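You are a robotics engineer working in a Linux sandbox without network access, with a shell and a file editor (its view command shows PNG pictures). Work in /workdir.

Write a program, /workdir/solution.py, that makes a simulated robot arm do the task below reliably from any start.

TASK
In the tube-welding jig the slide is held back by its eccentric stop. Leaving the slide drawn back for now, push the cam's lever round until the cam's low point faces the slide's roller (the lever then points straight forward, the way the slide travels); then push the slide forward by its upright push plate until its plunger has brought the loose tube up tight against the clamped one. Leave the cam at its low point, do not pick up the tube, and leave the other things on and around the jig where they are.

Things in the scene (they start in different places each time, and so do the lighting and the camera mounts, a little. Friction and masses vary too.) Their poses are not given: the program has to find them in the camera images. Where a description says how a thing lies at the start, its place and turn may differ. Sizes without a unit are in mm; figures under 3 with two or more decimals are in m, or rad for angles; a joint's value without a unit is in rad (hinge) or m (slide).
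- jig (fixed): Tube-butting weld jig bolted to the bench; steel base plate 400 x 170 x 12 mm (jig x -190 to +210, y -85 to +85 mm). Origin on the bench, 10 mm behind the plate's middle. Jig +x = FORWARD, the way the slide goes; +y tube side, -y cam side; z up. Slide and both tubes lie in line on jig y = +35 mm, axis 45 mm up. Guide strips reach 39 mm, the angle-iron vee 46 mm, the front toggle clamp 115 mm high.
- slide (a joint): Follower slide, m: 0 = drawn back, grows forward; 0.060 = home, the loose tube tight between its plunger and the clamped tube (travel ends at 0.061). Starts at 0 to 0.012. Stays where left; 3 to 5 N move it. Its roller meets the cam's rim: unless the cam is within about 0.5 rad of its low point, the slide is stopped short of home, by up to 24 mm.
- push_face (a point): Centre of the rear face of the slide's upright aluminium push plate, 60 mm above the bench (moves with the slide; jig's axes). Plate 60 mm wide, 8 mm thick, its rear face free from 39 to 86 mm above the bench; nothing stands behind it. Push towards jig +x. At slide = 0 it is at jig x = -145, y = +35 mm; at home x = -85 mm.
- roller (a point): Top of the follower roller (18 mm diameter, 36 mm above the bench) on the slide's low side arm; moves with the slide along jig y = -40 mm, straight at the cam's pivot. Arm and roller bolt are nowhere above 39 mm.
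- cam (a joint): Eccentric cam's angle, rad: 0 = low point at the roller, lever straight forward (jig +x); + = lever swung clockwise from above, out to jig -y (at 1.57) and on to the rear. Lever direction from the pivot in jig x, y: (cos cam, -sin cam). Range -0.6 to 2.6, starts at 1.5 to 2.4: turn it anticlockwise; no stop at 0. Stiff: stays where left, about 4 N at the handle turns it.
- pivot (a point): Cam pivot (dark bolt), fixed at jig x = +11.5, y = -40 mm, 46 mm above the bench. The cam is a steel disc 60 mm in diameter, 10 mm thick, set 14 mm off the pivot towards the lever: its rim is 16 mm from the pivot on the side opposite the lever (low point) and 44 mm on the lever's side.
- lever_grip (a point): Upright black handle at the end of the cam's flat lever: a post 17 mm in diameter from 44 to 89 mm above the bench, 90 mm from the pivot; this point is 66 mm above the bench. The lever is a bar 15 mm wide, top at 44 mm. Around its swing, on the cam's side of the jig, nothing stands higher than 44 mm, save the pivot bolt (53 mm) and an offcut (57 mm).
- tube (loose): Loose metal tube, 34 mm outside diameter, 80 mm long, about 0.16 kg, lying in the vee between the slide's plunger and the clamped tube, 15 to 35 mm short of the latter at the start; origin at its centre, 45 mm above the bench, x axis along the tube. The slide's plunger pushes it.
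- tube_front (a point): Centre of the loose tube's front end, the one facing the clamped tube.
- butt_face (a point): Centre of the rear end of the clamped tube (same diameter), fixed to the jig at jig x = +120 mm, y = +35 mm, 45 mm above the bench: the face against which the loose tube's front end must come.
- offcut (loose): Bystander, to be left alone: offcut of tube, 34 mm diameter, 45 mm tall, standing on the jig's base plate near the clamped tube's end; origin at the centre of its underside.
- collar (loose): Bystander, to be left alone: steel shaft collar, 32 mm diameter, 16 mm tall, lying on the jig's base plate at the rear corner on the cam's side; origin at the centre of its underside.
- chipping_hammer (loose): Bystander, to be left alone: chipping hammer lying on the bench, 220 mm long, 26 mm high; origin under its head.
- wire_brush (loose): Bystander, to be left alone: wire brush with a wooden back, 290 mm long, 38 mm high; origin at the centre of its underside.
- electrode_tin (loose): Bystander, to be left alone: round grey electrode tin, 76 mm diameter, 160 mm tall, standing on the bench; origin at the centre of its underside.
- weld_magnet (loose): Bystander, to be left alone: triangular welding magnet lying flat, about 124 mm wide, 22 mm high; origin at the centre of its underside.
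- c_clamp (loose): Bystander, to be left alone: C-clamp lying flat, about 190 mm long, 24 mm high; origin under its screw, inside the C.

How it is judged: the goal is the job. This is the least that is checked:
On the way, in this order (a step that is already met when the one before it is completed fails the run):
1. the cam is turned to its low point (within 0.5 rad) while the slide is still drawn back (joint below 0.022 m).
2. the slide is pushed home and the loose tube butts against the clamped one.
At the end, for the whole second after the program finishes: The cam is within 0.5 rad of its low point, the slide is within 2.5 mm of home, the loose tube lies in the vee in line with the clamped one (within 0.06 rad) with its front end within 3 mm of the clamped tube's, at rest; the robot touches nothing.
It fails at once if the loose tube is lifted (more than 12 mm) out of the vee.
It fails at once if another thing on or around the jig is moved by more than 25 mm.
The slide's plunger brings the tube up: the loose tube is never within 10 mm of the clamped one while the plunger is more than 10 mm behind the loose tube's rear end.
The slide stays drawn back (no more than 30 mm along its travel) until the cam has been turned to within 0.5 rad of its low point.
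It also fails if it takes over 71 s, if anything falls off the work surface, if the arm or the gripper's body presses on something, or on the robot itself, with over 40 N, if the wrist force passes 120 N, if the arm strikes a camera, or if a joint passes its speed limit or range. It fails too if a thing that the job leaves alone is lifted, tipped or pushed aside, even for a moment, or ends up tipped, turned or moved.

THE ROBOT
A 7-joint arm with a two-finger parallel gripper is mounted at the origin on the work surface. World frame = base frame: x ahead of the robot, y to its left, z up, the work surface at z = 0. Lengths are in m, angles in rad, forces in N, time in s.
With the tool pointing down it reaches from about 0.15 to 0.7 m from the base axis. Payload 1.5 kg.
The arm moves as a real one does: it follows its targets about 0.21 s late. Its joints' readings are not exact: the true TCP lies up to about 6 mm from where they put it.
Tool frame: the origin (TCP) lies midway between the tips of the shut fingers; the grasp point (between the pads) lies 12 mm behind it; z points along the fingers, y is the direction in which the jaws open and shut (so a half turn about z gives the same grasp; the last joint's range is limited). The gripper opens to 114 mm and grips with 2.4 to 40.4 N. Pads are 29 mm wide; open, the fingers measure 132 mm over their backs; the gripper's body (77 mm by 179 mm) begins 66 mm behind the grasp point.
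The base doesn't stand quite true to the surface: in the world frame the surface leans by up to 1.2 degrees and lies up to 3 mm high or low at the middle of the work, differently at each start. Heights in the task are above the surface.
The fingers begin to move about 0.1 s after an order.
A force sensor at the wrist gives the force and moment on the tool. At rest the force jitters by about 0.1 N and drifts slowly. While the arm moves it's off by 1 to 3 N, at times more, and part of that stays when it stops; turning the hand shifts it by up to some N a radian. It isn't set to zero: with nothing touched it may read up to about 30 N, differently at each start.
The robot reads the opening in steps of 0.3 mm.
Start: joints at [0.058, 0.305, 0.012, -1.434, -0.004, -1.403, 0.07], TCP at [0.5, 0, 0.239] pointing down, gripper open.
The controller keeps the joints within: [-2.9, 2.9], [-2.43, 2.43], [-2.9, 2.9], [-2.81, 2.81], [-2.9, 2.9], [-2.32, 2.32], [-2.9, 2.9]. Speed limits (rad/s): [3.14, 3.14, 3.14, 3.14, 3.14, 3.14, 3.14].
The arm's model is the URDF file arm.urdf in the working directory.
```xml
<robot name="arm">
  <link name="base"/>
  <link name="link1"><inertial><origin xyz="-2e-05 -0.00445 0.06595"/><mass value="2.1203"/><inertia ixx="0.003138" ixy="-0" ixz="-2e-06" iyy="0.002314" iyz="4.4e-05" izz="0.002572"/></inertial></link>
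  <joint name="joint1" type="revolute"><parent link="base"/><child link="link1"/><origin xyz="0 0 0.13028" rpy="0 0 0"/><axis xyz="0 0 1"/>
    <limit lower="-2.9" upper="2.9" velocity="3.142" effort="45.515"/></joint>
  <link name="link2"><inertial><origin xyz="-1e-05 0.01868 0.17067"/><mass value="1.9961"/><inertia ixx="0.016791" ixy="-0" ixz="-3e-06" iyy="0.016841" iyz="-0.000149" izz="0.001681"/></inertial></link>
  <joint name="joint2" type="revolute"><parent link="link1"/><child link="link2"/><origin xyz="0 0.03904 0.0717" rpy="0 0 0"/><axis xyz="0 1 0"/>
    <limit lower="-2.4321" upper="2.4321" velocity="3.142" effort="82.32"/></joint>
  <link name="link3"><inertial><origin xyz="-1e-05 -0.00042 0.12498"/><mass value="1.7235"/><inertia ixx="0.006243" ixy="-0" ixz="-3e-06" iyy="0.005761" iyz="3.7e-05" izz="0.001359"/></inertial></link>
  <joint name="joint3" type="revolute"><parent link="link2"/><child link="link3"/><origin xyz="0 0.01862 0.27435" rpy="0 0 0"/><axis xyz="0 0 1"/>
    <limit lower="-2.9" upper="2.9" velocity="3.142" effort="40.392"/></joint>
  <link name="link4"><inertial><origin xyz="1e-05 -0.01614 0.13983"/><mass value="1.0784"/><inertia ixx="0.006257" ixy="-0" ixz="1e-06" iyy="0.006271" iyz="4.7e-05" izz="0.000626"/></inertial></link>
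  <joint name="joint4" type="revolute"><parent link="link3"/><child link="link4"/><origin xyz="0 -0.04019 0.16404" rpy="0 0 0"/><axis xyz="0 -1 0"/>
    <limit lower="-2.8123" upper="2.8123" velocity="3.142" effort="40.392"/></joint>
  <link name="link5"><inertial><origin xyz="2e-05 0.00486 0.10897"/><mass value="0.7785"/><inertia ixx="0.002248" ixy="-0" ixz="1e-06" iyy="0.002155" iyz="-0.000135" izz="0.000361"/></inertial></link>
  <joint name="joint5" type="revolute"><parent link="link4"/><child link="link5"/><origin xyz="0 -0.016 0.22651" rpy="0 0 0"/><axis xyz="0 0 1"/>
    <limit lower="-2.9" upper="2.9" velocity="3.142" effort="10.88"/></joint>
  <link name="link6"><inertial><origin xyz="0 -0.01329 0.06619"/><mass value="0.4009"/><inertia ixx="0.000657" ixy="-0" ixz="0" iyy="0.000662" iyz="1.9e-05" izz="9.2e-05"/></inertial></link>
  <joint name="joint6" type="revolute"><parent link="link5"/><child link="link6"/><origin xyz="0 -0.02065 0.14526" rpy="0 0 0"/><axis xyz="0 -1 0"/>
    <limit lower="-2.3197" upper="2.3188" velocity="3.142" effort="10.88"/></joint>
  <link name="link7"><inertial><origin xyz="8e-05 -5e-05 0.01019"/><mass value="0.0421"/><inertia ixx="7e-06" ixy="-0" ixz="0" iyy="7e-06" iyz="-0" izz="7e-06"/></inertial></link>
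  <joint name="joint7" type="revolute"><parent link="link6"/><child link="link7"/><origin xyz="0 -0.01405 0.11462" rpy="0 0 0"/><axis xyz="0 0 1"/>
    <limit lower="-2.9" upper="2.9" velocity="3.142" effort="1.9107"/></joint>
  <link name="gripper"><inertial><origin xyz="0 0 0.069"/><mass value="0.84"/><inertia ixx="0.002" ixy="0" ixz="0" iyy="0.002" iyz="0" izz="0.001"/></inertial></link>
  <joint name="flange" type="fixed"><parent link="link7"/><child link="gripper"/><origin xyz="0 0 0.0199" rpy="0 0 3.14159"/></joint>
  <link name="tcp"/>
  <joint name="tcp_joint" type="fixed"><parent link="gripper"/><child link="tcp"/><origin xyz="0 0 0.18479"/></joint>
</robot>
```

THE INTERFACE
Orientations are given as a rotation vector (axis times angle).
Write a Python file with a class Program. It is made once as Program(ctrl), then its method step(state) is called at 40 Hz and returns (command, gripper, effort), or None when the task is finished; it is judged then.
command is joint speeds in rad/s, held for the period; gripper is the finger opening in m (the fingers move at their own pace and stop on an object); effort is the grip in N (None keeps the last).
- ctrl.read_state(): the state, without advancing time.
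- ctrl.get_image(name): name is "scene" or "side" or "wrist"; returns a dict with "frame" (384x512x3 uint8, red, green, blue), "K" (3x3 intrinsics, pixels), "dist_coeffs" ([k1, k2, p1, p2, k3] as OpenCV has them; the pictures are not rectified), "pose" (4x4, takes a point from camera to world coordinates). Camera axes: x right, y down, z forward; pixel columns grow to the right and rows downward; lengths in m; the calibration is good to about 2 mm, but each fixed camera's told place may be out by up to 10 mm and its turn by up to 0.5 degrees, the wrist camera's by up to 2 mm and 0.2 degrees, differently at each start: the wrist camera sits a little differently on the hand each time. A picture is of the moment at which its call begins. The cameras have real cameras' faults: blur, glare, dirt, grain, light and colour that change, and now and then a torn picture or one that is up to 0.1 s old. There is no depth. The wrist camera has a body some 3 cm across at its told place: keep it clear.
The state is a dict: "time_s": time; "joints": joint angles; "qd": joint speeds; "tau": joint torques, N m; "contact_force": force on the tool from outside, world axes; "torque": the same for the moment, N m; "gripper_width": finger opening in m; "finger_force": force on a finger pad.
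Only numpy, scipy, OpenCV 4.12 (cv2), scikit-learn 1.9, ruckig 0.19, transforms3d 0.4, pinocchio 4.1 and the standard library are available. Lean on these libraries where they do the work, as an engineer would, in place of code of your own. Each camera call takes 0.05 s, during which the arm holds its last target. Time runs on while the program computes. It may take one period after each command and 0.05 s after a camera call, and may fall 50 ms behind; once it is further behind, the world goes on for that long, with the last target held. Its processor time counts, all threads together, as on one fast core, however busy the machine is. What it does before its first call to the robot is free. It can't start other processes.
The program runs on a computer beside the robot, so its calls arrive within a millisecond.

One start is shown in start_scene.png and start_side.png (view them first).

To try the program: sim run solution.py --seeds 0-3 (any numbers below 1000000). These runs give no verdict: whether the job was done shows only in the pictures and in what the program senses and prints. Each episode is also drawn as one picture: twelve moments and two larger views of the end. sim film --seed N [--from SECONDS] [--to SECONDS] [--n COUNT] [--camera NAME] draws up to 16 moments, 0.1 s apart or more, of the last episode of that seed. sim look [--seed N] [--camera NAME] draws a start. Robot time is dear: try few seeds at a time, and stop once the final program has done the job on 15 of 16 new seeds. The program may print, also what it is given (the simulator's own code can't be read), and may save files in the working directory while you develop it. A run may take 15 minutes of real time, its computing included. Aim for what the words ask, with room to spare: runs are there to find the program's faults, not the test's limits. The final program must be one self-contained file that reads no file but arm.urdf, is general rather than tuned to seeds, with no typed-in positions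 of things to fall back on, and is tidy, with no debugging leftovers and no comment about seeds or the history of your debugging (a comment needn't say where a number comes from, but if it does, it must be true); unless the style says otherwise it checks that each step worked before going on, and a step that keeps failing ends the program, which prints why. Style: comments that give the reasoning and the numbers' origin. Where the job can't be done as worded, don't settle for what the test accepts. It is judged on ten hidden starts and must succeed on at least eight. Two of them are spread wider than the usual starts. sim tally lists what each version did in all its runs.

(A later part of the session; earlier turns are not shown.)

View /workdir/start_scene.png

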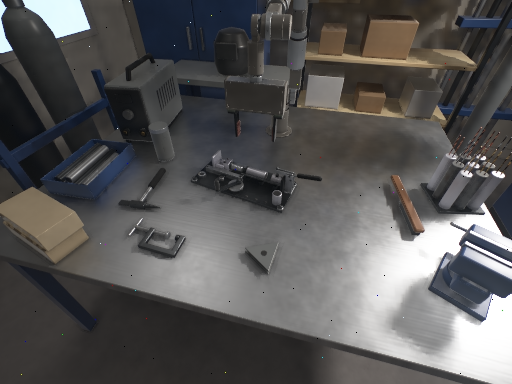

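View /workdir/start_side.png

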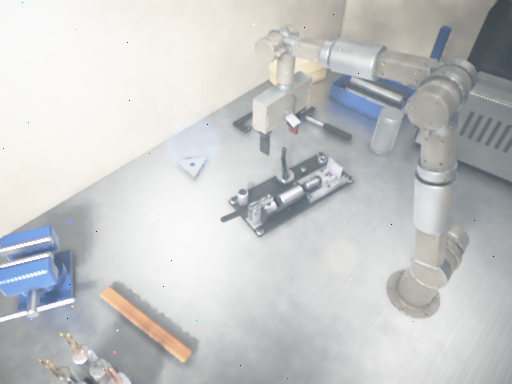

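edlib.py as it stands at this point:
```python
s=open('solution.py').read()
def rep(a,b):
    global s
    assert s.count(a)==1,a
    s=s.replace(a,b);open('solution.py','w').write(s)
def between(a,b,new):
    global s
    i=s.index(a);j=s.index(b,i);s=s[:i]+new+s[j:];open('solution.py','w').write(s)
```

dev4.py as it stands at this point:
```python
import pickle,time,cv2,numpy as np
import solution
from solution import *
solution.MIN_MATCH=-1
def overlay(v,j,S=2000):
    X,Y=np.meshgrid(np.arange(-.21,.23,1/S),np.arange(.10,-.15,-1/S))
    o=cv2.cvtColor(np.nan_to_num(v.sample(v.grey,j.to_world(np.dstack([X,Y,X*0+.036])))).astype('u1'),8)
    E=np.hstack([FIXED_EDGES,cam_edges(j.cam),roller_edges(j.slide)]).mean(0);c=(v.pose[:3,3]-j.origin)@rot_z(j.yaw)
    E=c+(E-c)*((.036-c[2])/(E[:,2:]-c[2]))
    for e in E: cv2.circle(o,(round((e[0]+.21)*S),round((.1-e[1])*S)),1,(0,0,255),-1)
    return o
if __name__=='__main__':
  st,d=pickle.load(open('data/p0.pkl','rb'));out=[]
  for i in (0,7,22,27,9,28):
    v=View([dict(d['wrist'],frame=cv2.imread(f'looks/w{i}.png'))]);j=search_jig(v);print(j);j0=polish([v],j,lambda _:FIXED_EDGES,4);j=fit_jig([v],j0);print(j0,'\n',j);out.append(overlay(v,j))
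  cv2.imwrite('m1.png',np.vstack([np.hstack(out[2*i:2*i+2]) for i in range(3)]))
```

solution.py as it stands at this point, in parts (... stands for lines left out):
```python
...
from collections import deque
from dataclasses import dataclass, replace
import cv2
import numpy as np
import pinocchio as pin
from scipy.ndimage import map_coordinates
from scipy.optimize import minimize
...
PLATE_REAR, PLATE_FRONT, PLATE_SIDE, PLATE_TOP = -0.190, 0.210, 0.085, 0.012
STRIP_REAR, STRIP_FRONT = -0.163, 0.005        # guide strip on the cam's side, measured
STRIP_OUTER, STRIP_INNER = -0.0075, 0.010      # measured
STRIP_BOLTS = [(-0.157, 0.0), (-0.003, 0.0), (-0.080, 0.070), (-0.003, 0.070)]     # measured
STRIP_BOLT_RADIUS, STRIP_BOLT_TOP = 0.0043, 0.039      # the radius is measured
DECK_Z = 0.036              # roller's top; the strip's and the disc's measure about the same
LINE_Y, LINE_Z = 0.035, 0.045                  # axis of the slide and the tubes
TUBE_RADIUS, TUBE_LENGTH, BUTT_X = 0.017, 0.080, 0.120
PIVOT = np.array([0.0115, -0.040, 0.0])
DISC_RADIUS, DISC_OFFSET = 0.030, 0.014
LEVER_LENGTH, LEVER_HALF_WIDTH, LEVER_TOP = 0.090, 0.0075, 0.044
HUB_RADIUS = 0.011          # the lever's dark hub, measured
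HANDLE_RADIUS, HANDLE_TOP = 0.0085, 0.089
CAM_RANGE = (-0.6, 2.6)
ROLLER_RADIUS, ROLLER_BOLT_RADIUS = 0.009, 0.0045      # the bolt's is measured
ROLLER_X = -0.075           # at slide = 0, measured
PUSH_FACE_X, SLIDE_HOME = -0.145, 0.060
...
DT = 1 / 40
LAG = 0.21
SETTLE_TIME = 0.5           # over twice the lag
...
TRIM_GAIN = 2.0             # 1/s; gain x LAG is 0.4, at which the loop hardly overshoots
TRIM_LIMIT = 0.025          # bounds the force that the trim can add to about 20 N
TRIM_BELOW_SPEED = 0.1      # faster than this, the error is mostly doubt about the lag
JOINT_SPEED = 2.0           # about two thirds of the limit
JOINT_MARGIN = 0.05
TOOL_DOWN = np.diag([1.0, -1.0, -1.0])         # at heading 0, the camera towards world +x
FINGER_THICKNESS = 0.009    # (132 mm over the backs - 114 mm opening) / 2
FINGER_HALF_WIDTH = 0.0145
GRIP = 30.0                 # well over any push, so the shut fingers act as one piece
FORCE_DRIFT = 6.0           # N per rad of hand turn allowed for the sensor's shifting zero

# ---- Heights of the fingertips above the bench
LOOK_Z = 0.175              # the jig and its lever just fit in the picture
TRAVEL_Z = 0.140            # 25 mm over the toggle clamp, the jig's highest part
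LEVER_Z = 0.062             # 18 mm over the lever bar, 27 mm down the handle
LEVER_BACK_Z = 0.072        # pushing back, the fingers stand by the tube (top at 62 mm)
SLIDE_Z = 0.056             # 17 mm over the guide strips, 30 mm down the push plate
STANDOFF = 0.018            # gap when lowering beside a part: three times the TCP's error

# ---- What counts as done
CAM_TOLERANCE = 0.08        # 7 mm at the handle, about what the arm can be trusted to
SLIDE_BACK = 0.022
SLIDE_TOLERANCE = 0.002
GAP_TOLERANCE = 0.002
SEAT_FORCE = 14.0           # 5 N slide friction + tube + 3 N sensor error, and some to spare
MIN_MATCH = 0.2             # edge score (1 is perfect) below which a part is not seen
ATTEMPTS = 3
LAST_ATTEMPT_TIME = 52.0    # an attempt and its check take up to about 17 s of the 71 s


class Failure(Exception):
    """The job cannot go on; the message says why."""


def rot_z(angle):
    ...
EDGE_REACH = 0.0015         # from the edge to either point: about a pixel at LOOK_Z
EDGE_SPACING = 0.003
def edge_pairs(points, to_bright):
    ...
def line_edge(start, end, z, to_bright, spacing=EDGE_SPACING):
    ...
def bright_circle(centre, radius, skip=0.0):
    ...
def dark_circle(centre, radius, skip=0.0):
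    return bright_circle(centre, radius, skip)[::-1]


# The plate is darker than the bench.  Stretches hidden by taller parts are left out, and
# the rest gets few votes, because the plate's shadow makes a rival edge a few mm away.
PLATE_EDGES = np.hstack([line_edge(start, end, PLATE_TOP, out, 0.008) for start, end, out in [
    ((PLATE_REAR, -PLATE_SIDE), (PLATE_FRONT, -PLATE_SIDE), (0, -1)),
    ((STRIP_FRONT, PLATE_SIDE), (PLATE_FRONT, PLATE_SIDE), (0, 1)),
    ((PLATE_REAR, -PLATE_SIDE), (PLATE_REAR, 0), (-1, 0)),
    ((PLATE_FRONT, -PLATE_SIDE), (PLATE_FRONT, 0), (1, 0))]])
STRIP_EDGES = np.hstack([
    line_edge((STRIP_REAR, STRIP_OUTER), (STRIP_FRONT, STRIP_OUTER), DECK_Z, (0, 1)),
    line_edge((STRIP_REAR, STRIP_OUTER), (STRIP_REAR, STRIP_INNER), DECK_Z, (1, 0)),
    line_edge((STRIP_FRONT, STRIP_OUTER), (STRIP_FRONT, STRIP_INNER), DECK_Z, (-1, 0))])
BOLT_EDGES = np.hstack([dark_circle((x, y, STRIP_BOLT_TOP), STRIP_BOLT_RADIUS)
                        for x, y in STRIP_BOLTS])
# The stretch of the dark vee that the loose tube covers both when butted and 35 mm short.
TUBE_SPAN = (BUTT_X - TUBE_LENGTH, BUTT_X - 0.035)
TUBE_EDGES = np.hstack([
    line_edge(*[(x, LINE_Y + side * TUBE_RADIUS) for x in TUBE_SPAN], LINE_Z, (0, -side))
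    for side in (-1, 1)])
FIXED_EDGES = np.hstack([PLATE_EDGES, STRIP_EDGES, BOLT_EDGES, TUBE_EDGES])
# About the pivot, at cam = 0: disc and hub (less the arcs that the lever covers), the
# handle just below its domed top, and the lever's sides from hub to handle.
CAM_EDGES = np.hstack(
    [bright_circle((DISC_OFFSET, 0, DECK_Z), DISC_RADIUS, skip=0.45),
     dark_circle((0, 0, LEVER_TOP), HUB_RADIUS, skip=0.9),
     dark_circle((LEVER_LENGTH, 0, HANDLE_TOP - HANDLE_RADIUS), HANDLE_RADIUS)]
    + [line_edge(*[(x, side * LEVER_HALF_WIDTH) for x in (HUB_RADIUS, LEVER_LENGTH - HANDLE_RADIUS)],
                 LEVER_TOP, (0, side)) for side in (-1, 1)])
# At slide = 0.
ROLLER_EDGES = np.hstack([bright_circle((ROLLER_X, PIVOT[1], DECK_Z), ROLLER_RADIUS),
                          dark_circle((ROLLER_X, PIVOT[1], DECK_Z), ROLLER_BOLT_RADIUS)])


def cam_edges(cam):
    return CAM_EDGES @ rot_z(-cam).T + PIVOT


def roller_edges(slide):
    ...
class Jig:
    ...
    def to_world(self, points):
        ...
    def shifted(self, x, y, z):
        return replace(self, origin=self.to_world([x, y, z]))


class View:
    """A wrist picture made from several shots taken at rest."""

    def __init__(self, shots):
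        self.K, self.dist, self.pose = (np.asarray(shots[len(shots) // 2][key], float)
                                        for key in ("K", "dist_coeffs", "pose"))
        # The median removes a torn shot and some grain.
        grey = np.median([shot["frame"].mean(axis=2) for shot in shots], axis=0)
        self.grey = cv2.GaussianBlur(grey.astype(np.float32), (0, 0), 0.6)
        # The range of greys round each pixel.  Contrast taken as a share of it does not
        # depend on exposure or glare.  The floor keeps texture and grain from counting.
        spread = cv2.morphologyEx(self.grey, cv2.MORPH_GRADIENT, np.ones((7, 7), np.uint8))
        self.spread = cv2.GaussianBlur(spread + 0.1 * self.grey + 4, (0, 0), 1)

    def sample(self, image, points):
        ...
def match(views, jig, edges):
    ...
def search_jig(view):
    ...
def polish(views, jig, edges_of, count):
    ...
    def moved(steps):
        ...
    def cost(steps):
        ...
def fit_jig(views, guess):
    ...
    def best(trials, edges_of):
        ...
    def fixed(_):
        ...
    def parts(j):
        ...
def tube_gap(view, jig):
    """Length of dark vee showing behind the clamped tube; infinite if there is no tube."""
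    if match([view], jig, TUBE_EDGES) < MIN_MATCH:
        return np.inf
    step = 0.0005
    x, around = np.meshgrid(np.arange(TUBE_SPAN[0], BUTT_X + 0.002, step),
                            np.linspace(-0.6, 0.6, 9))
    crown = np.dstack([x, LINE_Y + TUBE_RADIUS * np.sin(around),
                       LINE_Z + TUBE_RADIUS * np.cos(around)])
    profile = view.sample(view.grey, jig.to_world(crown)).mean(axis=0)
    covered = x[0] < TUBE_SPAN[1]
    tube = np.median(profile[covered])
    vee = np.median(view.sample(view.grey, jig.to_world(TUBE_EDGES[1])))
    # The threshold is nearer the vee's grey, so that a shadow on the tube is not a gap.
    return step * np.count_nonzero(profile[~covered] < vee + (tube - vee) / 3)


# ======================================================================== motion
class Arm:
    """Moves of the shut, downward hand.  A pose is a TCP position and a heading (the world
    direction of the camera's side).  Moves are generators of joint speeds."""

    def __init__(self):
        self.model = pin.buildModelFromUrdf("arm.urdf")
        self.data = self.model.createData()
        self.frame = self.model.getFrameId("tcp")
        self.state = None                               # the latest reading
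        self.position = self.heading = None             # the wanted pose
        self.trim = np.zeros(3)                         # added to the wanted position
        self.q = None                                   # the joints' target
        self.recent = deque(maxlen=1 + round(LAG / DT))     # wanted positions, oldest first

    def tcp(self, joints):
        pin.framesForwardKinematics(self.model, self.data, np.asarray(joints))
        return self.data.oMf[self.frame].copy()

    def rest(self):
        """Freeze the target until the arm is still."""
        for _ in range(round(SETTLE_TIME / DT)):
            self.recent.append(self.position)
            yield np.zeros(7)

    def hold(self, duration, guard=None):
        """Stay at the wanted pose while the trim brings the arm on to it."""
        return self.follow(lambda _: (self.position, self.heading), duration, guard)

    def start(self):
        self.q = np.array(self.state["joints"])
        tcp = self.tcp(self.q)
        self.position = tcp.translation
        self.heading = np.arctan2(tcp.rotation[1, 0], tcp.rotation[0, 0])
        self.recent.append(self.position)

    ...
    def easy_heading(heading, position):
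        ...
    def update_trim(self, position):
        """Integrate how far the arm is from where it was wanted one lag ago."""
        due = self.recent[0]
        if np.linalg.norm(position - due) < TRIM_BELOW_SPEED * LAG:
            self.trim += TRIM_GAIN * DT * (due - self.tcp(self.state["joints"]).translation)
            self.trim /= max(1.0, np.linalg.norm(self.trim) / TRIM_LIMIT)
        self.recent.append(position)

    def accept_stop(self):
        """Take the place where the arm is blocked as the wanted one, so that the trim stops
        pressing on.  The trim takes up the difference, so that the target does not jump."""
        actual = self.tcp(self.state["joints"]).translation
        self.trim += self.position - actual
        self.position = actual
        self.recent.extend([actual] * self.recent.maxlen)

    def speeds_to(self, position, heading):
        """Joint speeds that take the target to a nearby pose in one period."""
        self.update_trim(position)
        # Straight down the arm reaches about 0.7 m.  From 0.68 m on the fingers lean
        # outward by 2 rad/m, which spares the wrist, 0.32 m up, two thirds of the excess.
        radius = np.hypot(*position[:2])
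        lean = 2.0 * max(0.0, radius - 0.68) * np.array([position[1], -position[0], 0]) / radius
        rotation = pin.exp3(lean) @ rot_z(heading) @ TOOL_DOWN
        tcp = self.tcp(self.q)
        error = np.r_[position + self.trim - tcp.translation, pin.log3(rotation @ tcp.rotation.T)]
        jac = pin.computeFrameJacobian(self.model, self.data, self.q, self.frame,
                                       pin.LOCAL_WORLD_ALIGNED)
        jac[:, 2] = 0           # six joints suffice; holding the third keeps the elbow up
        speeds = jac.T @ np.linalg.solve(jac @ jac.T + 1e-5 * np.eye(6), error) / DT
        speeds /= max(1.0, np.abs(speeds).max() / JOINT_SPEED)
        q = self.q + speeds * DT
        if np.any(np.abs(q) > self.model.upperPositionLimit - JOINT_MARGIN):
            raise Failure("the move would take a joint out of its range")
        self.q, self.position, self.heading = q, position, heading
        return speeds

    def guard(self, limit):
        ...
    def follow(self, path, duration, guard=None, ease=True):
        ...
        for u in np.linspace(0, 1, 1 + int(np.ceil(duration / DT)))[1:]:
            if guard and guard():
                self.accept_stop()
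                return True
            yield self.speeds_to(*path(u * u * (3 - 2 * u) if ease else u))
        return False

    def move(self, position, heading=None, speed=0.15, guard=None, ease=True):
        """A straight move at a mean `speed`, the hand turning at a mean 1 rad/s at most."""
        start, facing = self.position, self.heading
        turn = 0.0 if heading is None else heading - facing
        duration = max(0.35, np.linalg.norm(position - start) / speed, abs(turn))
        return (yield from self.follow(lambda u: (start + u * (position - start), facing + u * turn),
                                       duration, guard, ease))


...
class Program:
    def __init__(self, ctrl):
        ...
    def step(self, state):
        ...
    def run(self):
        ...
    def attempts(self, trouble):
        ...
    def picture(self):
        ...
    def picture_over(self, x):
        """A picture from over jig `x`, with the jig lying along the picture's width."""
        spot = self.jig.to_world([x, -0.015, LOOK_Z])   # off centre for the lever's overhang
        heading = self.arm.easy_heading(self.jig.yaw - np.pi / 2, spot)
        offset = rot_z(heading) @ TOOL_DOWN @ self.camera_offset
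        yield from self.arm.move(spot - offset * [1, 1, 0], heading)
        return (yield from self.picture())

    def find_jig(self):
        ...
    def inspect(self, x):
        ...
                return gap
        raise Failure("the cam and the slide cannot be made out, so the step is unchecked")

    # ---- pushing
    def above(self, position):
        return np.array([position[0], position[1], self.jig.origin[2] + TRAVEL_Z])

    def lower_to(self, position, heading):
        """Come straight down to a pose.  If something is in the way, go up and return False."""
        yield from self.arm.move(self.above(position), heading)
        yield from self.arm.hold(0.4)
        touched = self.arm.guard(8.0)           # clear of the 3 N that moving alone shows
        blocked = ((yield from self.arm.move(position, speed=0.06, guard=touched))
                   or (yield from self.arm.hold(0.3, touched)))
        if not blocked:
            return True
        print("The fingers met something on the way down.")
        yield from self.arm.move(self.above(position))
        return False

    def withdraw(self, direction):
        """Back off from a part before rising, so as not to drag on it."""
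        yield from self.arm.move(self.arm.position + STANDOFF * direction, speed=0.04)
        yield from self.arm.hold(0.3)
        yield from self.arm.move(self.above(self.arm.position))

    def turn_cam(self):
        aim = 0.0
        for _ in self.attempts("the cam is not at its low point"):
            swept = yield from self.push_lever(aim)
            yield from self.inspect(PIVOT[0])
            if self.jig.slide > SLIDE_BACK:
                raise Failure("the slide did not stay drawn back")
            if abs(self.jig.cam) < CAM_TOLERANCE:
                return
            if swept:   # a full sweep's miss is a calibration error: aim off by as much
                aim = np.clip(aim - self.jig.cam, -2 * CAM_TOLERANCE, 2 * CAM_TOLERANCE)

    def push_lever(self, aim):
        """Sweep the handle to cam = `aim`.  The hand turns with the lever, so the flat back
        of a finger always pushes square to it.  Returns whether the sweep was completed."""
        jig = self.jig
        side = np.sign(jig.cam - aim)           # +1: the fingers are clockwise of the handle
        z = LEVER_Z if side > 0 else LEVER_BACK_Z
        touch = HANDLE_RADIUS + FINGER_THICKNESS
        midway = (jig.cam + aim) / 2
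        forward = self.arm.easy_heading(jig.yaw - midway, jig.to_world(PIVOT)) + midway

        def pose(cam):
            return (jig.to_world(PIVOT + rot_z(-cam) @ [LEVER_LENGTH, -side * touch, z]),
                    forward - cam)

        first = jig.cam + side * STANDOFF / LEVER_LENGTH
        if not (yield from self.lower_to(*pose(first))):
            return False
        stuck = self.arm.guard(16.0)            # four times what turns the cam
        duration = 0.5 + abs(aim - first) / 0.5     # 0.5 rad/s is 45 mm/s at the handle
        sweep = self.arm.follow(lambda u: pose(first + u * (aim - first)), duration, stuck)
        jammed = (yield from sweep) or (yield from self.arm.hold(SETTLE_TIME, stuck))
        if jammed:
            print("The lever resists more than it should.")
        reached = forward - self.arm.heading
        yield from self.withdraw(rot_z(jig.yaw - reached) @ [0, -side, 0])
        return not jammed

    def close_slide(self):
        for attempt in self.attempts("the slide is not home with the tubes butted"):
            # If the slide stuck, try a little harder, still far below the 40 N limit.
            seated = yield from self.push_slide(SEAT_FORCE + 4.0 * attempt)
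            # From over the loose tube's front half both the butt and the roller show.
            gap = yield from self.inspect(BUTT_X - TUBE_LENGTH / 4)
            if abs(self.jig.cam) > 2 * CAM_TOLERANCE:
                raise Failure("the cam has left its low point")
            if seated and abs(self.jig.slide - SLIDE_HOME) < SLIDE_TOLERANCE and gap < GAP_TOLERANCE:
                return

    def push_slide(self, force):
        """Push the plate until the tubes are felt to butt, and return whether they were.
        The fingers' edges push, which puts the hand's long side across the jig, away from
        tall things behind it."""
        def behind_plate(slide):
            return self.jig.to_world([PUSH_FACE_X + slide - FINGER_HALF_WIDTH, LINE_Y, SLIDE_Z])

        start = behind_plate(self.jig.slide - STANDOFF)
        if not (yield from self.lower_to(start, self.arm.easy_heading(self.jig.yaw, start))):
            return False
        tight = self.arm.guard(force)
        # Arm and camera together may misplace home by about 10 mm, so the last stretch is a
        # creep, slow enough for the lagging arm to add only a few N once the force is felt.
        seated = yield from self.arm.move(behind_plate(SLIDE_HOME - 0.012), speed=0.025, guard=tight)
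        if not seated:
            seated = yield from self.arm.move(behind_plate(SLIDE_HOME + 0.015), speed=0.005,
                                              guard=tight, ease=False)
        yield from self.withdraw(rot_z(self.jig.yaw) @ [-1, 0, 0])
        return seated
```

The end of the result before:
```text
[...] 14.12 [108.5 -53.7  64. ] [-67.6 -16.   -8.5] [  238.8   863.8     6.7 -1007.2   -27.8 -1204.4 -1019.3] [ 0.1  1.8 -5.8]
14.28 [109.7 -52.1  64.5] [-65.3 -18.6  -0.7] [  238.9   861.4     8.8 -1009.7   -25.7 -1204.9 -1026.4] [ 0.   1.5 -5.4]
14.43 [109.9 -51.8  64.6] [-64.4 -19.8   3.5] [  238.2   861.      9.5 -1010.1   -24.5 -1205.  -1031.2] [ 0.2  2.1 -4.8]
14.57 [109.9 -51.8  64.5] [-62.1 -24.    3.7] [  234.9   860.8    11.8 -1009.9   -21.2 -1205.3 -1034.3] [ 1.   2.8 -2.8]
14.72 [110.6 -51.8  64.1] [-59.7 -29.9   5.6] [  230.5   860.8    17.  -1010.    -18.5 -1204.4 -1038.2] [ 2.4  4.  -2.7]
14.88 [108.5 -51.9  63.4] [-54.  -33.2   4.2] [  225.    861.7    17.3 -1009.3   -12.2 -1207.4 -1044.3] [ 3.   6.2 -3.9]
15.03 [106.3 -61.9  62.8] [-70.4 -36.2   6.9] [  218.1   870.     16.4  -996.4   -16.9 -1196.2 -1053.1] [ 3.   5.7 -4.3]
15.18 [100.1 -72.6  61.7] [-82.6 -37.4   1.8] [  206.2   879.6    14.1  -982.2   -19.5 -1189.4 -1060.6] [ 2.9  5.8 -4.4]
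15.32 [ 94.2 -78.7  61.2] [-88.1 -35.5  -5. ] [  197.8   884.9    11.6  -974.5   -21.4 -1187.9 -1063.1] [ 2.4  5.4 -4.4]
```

```bash
cd /workdir; cat > ed4.py <<'E'
from edlib import *
rep('''STANDOFF = 0.018            # gap when lowering beside a part: three times the TCP's error
''','''
# ---- Clearances
STANDOFF = 0.018            # gap when lowering or rising by a part: three times the TCP's error
SLIDE_STANDOFF = 0.012      # less behind the slide, where the hand overhangs the jig's end
# Upright at the push plate, the hand's body would stick out 40 mm past the jig's side, lower
# than the electrode tin's top.  Rolled this far to the cam's side, that corner is over the
# plate's edge and 164 mm up, and the fingers still lie flat on the push plate.
SLIDE_ROLL = 0.42
''')
rep('''CAM_TOLERANCE = 0.08        # 7 mm at the handle, about what the arm can be trusted to
''','''CAM_TOLERANCE = 0.08        # 7 mm at the handle; a larger miss gets a correcting push
CAM_LIMIT = 0.16            # the most left after correcting: the rim is then 0.1 mm high
''')
rep('''FINGER_HALF_WIDTH = 0.0145
''','''FINGER_HALF_WIDTH = 0.0145
HAND_LENGTH = 0.32          # from the wrist (joint 6) to the TCP, in the URDF
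REACH = 0.70                # of the wrist from the base axis
UPRIGHT = np.zeros(3)
''')
between('    """Moves of the shut','    def __init__','''    """Moves of the shut, downward hand, as generators of joint speeds.  A pose is a TCP
    position, a heading (the world direction of the camera's side) and a tilt from upright
    (a rotation vector in the world)."""

''')
rep('''        self.position = self.heading = None             # the wanted pose''','''        self.position, self.heading, self.tilt = None, None, UPRIGHT    # the wanted pose''')
rep("def speeds_to(self, position, heading):","def speeds_to(self, position, heading, tilt=UPRIGHT):")
between("        # Straight down the arm","        tcp = self.tcp(self.q)\n        error",'''        # Where the wrist would be out of reach, the hand leans to bring it back in.
        rotation = pin.exp3(tilt) @ rot_z(heading) @ TOOL_DOWN
        x, y, _ = position - HAND_LENGTH * rotation[:, 2]
        radius = np.hypot(x, y)
        lean = max(0.0, radius - REACH) / HAND_LENGTH
        rotation = pin.exp3(lean * np.array([y, -x, 0]) / radius) @ rotation
''')
rep("self.q, self.position, self.heading = q, position, heading","self.q, self.position, self.heading, self.tilt = q, position, heading, tilt")
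rep("lambda _: (self.position, self.heading)","lambda _: (self.position, self.heading, self.tilt)")
between("    def move(self","\n\n# =====",'''    def move(self, position, heading=None, tilt=None, speed=0.15, guard=None, ease=True):
        """A straight move at a mean `speed`, turning at a mean 1 rad/s at most.  Heading and
        tilt stay as they are unless given."""
        start = (self.position, self.heading, self.tilt)
        change = [0 * old if new is None else new - old
                  for old, new in zip(start, (position, heading, tilt))]
        distance, turn, tip = map(np.linalg.norm, change)
        return self.follow(lambda u: [old + u * d for old, d in zip(start, change)],
                           max(0.35, distance / speed, turn, tip), guard, ease)
''')
rep("spot - offset * [1, 1, 0], heading)","spot - offset * [1, 1, 0], heading, UPRIGHT)")
rep("def lower_to(self, position, heading):","def lower_to(self, position, heading, tilt=UPRIGHT):")
rep("self.above(position), heading)","self.above(position), heading, tilt)")
between("    def turn_cam(self):","    def close_slide",'''    def turn_cam(self):
        aim = 0.0
        for attempt in self.attempts("the cam is not at its low point"):
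            before = self.jig.cam
            swept = yield from self.push_lever(aim)
            yield from self.inspect(PIVOT[0])
            if self.jig.slide > SLIDE_BACK:
                raise Failure("the slide did not stay drawn back")
            if abs(self.jig.cam) < (CAM_LIMIT if attempt else CAM_TOLERANCE):
                return
            # A full sweep that falls short shows a calibration error: aim beyond by as much.
            fell_short = swept and before * self.jig.cam > 0
            aim = np.clip(aim - self.jig.cam, -CAM_TOLERANCE, CAM_TOLERANCE) if fell_short else 0.0

    def push_lever(self, aim):
        """Sweep the handle to cam = `aim`.  The hand turns with the lever, so the flat back
        of a finger always pushes square to it.  Returns whether the sweep was completed."""
        arm, jig = self.arm, self.jig
        side = np.sign(jig.cam - aim)           # +1: the fingers are clockwise of the handle
        z = LEVER_Z if side > 0 else LEVER_BACK_Z
        touch = HANDLE_RADIUS + FINGER_THICKNESS
        midway = (jig.cam + aim) / 2
        forward = arm.easy_heading(jig.yaw - midway, jig.to_world(PIVOT)) + midway

        def pose(cam):
            return (jig.to_world(PIVOT + rot_z(-cam) @ [LEVER_LENGTH, -side * touch, z]),
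                    forward - cam)

        def onward(cam):
            return rot_z(jig.yaw - cam) @ [0, side, 0]

        def arc(start, end):
            return lambda u: pose(start + u * (end - start))

        def arrived():          # 2 mm early: the creep carries on that far during the lag
            return (pose(aim)[0] - arm.actual_position()) @ onward(aim) < 0.002

        first = jig.cam + side * STANDOFF / LEVER_LENGTH
        if not (yield from self.lower_to(*pose(first))):
            return False
        stuck = arm.guard(16.0)                 # four times what turns the cam
        # The cam has no stop at 0, and the springy arm ends a sweep (0.5 rad/s, 45 mm/s) up
        # to 6 mm long.  So the sweep ends 11 mm early, and a 6 mm/s creep does the rest.
        near, beyond = aim + side * 0.12, aim - side * 0.12
        if not (yield from arm.follow(arc(first, near), 0.5 + abs(near - first) / 0.5, stuck)):
            yield from arm.follow(arc(near, beyond), 3.6, lambda: stuck() or arrived(), ease=False)
        swept = arrived()
        if not swept:
            print("The lever resists more than it should.")
        yield from self.withdraw(-onward(forward - arm.heading))
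        return swept

''')
rep("aim beyond by as much.","aim beyond next time.")
rep('''    def rest(self):''','''    def actual_position(self):
        return self.tcp(self.state["joints"]).translation

    def rest(self):''')
rep('''(due - self.tcp(self.state["joints"]).translation)''','(due - self.actual_position())')
rep('''actual = self.tcp(self.state["joints"]).translation''','actual = self.actual_position()')
rep("> 2 * CAM_TOLERANCE:","> CAM_LIMIT + 0.04:    # allowing for a measurement's scatter")
between('        """Push the plate until','        def behind_plate','''        """Push the plate until the tubes are felt to butt, and return whether they were.
        The fingers' edges push, which puts the hand's long side across the jig, so that
        little of it sticks out behind."""
''')
rep('''self.jig.slide - STANDOFF)
        if not (yield from self.lower_to(start, self.arm.easy_heading(self.jig.yaw, start))):''','''self.jig.slide - SLIDE_STANDOFF)
        onward = rot_z(self.jig.yaw)[:, 0]
        heading = self.arm.easy_heading(self.jig.yaw, start)
        if not (yield from self.lower_to(start, heading, SLIDE_ROLL * onward)):''')
rep("self.withdraw(rot_z(self.jig.yaw) @ [-1, 0, 0])","self.withdraw(-onward)")
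E
python ed4.py; python -c "
import numpy as np;c=.16;print(np.sqrt(900-(14*np.sin(c))**2)-14*np.cos(c)-16)"; cat solution.py logtail.py > dev_run.py; for s in 0 11 25; do sim run dev_run.py --seeds $s; done
```

```text
0.09578764819658403
seed 0: ran (32.98 s, 2.21 s of it while the program computed)
  peaks (forces smoothed over 0.04 s; joint_speed as a share of its limit): {'wrist_N': 15.04, 'joint_speed': 0.62}
  printed:
       fit [0.5244 0.0479 0.0016] [0.47 0.46 0.57 0.62]
    Jig at [0.5244 0.0479 0.0016], yaw 1.274; cam 2.332 rad, slide 9.8 mm.
       fit [0.5247 0.0479 0.0037] [0.5  0.37 0.57 0.62]
    At 18.7 s: cam -0.029 rad, slide 10.0 mm, gap 22.5 mm.
       fit [0.5242 0.0488 0.0008] [0.51 0.33 0.58 0.67]
    At 31.3 s: cam 0.043 rad, slide 59.3 mm, gap 0.0 mm.
    Done: cam at its low point, slide home, tubes butted.
        data/r_396197.pkl
seed 0 drawn, picture: /workdir/pics/film_7_0.png
1 run
seed 11: ran (33.77 s, 2.12 s of it while the program computed)
  peaks (forces smoothed over 0.04 s; joint_speed as a share of its limit): {'wrist_N': 14.63, 'joint_speed': 0.6}
  printed:
       fit [ 0.6165  0.0429 -0.0053] [0.53 0.49 0.59 0.57]
    Jig at [ 0.6165  0.0429 -0.0053], yaw 1.280; cam 2.343 rad, slide 1.7 mm.
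       fit [ 0.6169  0.0428 -0.0054] [0.58 0.53 0.58 0.63]
    At 18.3 s: cam -0.025 rad, slide 1.6 mm, gap 33.0 mm.
       fit [ 0.6163  0.0431 -0.0063] [0.57 0.42 0.54 0.51]
    At 32.0 s: cam -0.014 rad, slide 59.7 mm, gap 0.0 mm.
    Done: cam at its low point, slide home, tubes butted.
        data/r_595699.pkl
seed 11 drawn, picture: /workdir/pics/film_8_11.png
1 run
seed 25: ran (32.97 s, 2.27 s of it while the program computed)
  peaks (forces smoothed over 0.04 s; joint_speed as a share of its limit): {'wrist_N': 15.71, 'joint_speed': 0.45}
  printed:
       fit [ 0.5368 -0.1854 -0.001 ] [0.51 0.51 0.58 0.6 ]
    Jig at [ 0.5368 -0.1854 -0.001 ], yaw 1.538; cam 1.687 rad, slide -0.2 mm.
       fit [ 5.370e-01 -1.854e-01  3.000e-04] [0.57 0.42 0.58 0.63]
    At 17.6 s: cam -0.028 rad, slide -0.4 mm, gap 14.5 mm.
       fit [ 5.372e-01 -1.846e-01 -3.000e-04] [0.56 0.35 0.52 0.58]
    At 31.1 s: cam -0.025 rad, slide 59.7 mm, gap 0.0 mm.
    Done: cam at its low point, slide home, tubes butted.
        data/r_62767.pkl
seed 25 drawn, picture: /workdir/pics/film_9_25.png
1 run
```

```bash
cd /workdir; cat > ov.py <<'E'
import sys
from dev4 import *
def mk(d):
    v=View.__new__(View);v.__dict__=d;return v
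if __name__=='__main__':
  rows=[]
  for n in sys.argv[1:]:
    l,f=pickle.load(open(f'data/r_{n}.pkl','rb'));r=[]
    for V,g,j in f[-2:]:
        v=mk(V[0]);j=fit_jig([v],Jig(**g));print(n,j.cam,j.slide);r.append(overlay(v,j))
    rows.append(np.hstack(r))
  cv2.imwrite('m1.png',np.vstack(rows))
E
python ov.py 396197 595699 62767; sim film --seed 25 --from 20 --to 28 --n 4 --camera side
```

View /workdir/m1.png

View /workdir/pics/part_1_25.png

```text
396197 -0.029211280282154174 0.009963195328174338
396197 0.042899132448513164 0.05930147731934469
595699 -0.025378924103027403 0.0016133233240185167
595699 -0.014276529986390368 0.059722015686080876
62767 -0.027557713436870974 -0.0003559988885636464
62767 -0.02524034077901668 0.05972853366886996
picture: /workdir/pics/part_1_25.png
```

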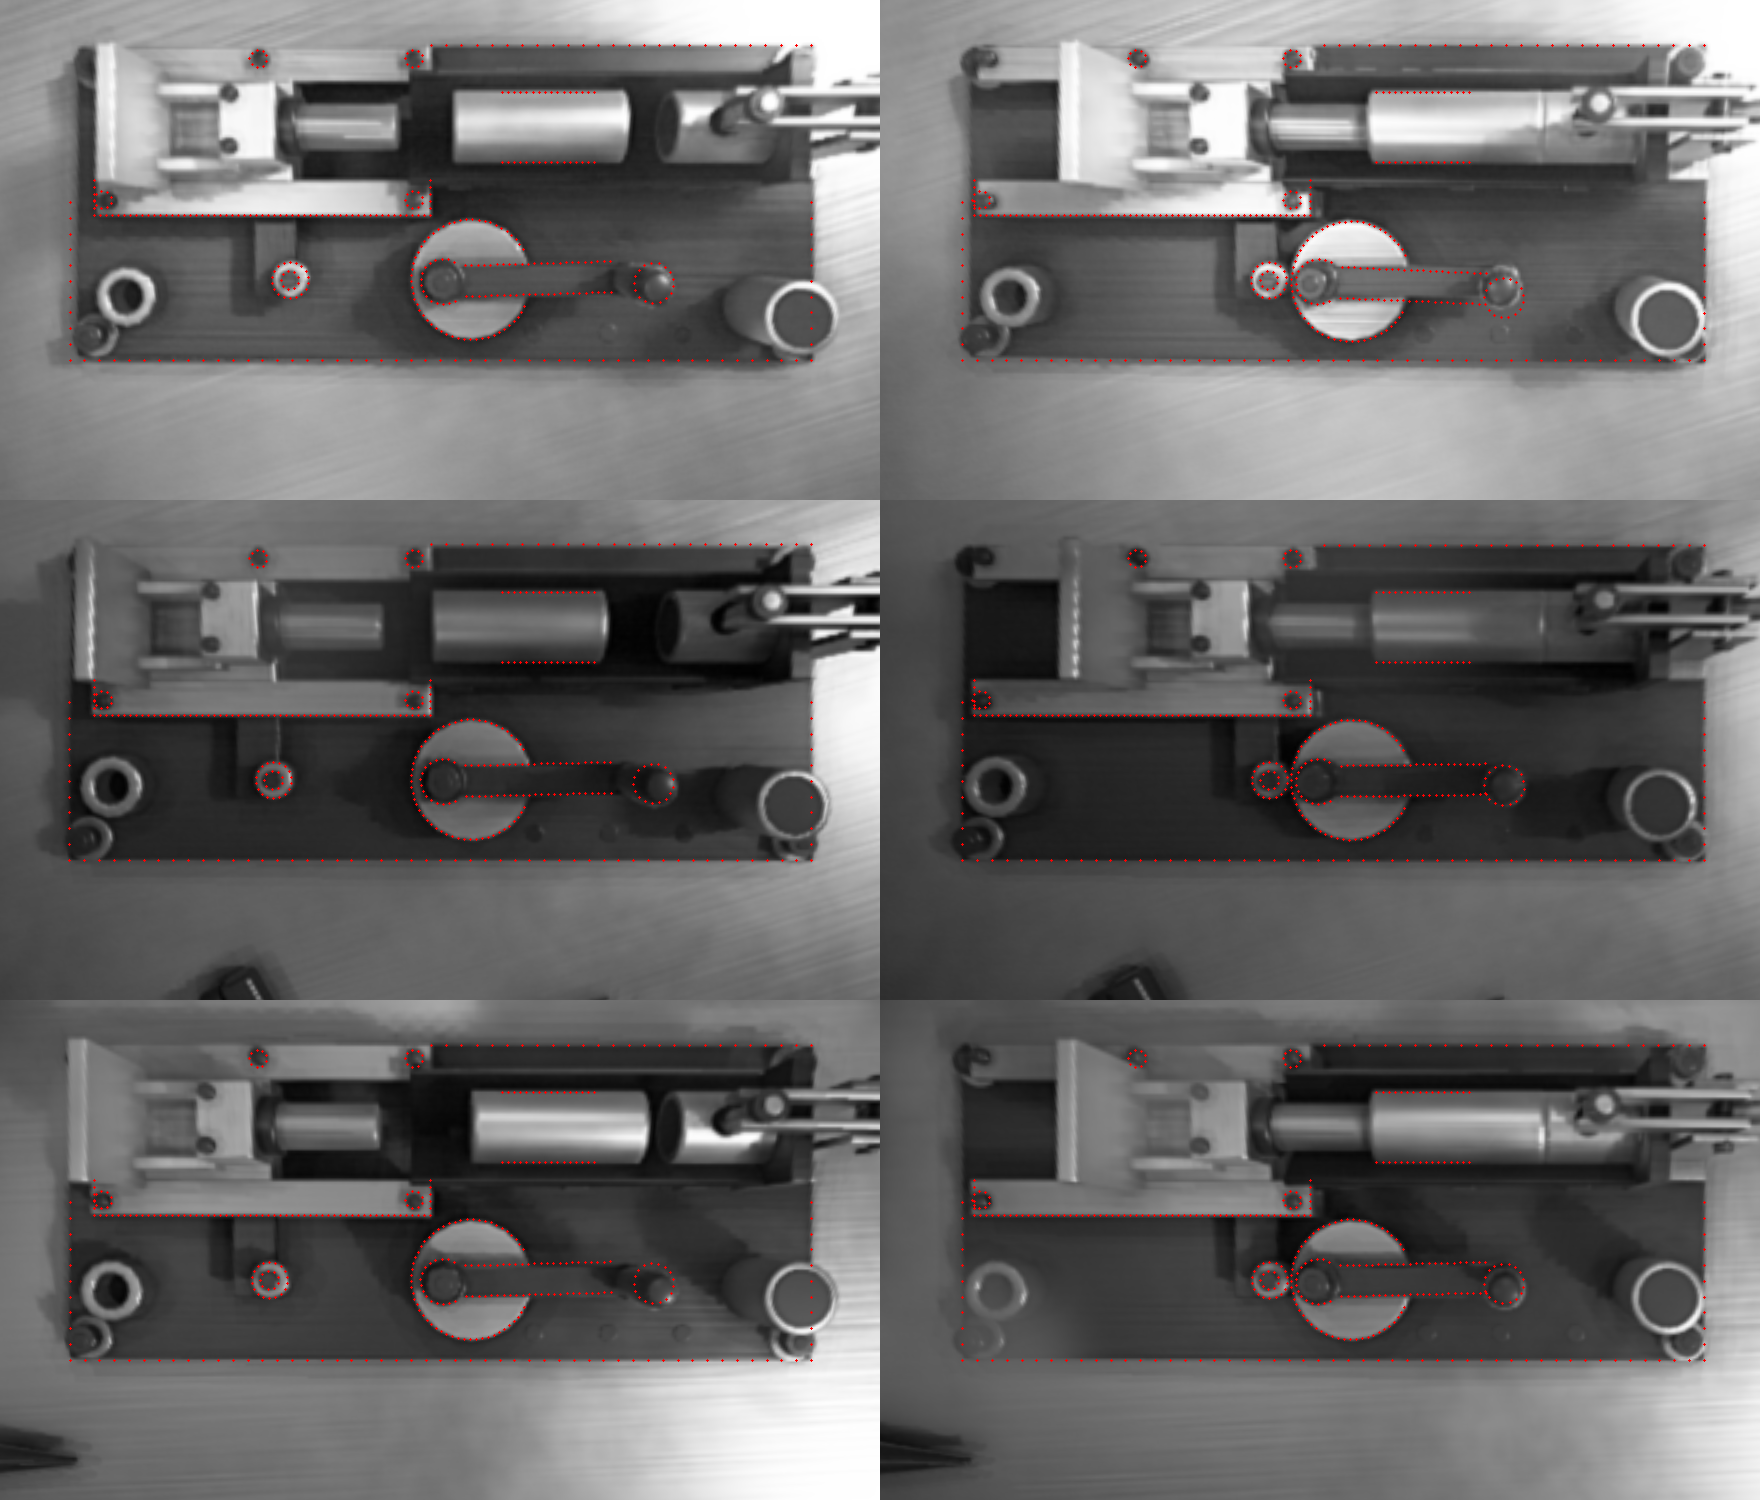

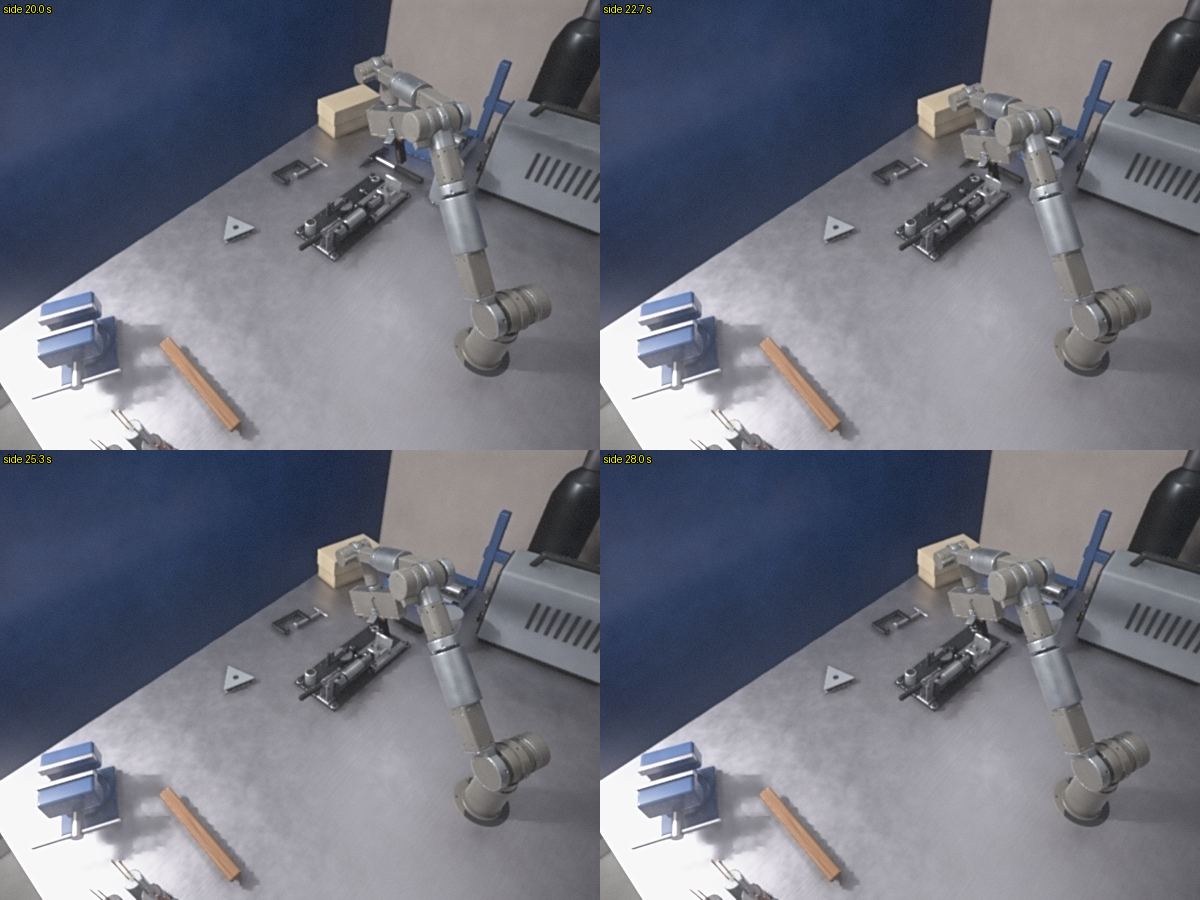

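```bash
cd /workdir; cat > ev.py <<'E'
import glob,pickle
from ov import *
for n in sorted(glob.glob('data/r_*.pkl')):
    l,f=pickle.load(open(n,'rb'));o=[]
    for V,g,j0 in f:
        V=[mk(v) for v in V];j=fit_jig(V,Jig(**g));o.append('%.3f>%.3f(%.2f)'%(j0['cam'],j.cam,match(V,j,cam_edges(j.cam))))
    v=V[0];x,a=np.meshgrid(np.arange(.04,.122,.0005),np.linspace(-.6,.6,9));p=v.sample(v.grey,j.to_world(np.dstack([x,.035+.017*np.sin(a),.045+.017*np.cos(a)]))).mean(0)
    vee=np.median(v.sample(v.grey,j.to_world(TUBE_EDGES[1])));print(n,*o,'slide %.1f'%(j.slide*1e3),'darkest %.2f'%((p[90:].min()-vee)/(np.median(p[:90])-vee)),'q',abs(l[:,11:18]).max(0).round(2))
E
cat > ed5.py <<'E'
from edlib import *
rep('''    return CAM_EDGES @ rot_z(-cam).T + PIVOT
''','''    """Lever and handle are no darker than the plate, so they count only where the disc or
    the bench is behind them."""
    edges = CAM_EDGES @ rot_z(-cam).T + PIVOT
    return edges[:, ON_DISC | (edges[0, :, 1] < -PLATE_SIDE)]
''')
rep('''# At slide = 0.
''','''ON_DISC = CAM_EDGES[0, :, 0] < DISC_OFFSET + DISC_RADIUS
# At slide = 0.
''')
rep("LAST_ATTEMPT_TIME = 52.0    # an attempt and its check take up to about 17 s of the 71 s","LAST_ATTEMPT_TIME = 50.0    # of the 71 s, leaves 14 s for an attempt and 7 s for second looks")
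E
python ed5.py; python ev.py
```

```text
data/r_396197.pkl 2.332>2.332(0.52) -0.029>-0.037(0.57) 0.043>-0.010(0.54) slide 59.5 darkest 0.67 q [0.35 0.8  0.02 1.73 0.09 1.61 1.46]
data/r_396453.pkl 2.331>2.331(0.51) 0.153>0.110(0.56) -0.080>-0.138(0.60) 0.013>-0.046(0.62) 0.010>-0.050(0.57) slide 59.4 darkest 0.69 q [0.34 0.78 0.02 1.87 0.03 1.4  1.43]
data/r_492116.pkl 2.000>2.000(0.51) -0.068>-0.066(0.60) -0.073>-0.059(0.53) slide 59.9 darkest 0.69 q [0.48 0.73 0.02 1.79 0.03 1.4  1.87]
data/r_595699.pkl 2.343>2.342(0.55) -0.025>-0.014(0.65) -0.014>-0.021(0.59) slide 59.7 darkest 0.43 q [0.29 0.91 0.02 1.45 0.08 1.76 1.45]
data/r_62767.pkl 1.687>1.687(0.51) -0.028>0.006(0.62) -0.025>-0.021(0.55) slide 59.6 darkest 0.67 q [0.48 0.91 0.02 1.6  0.19 1.77 1.61]
```

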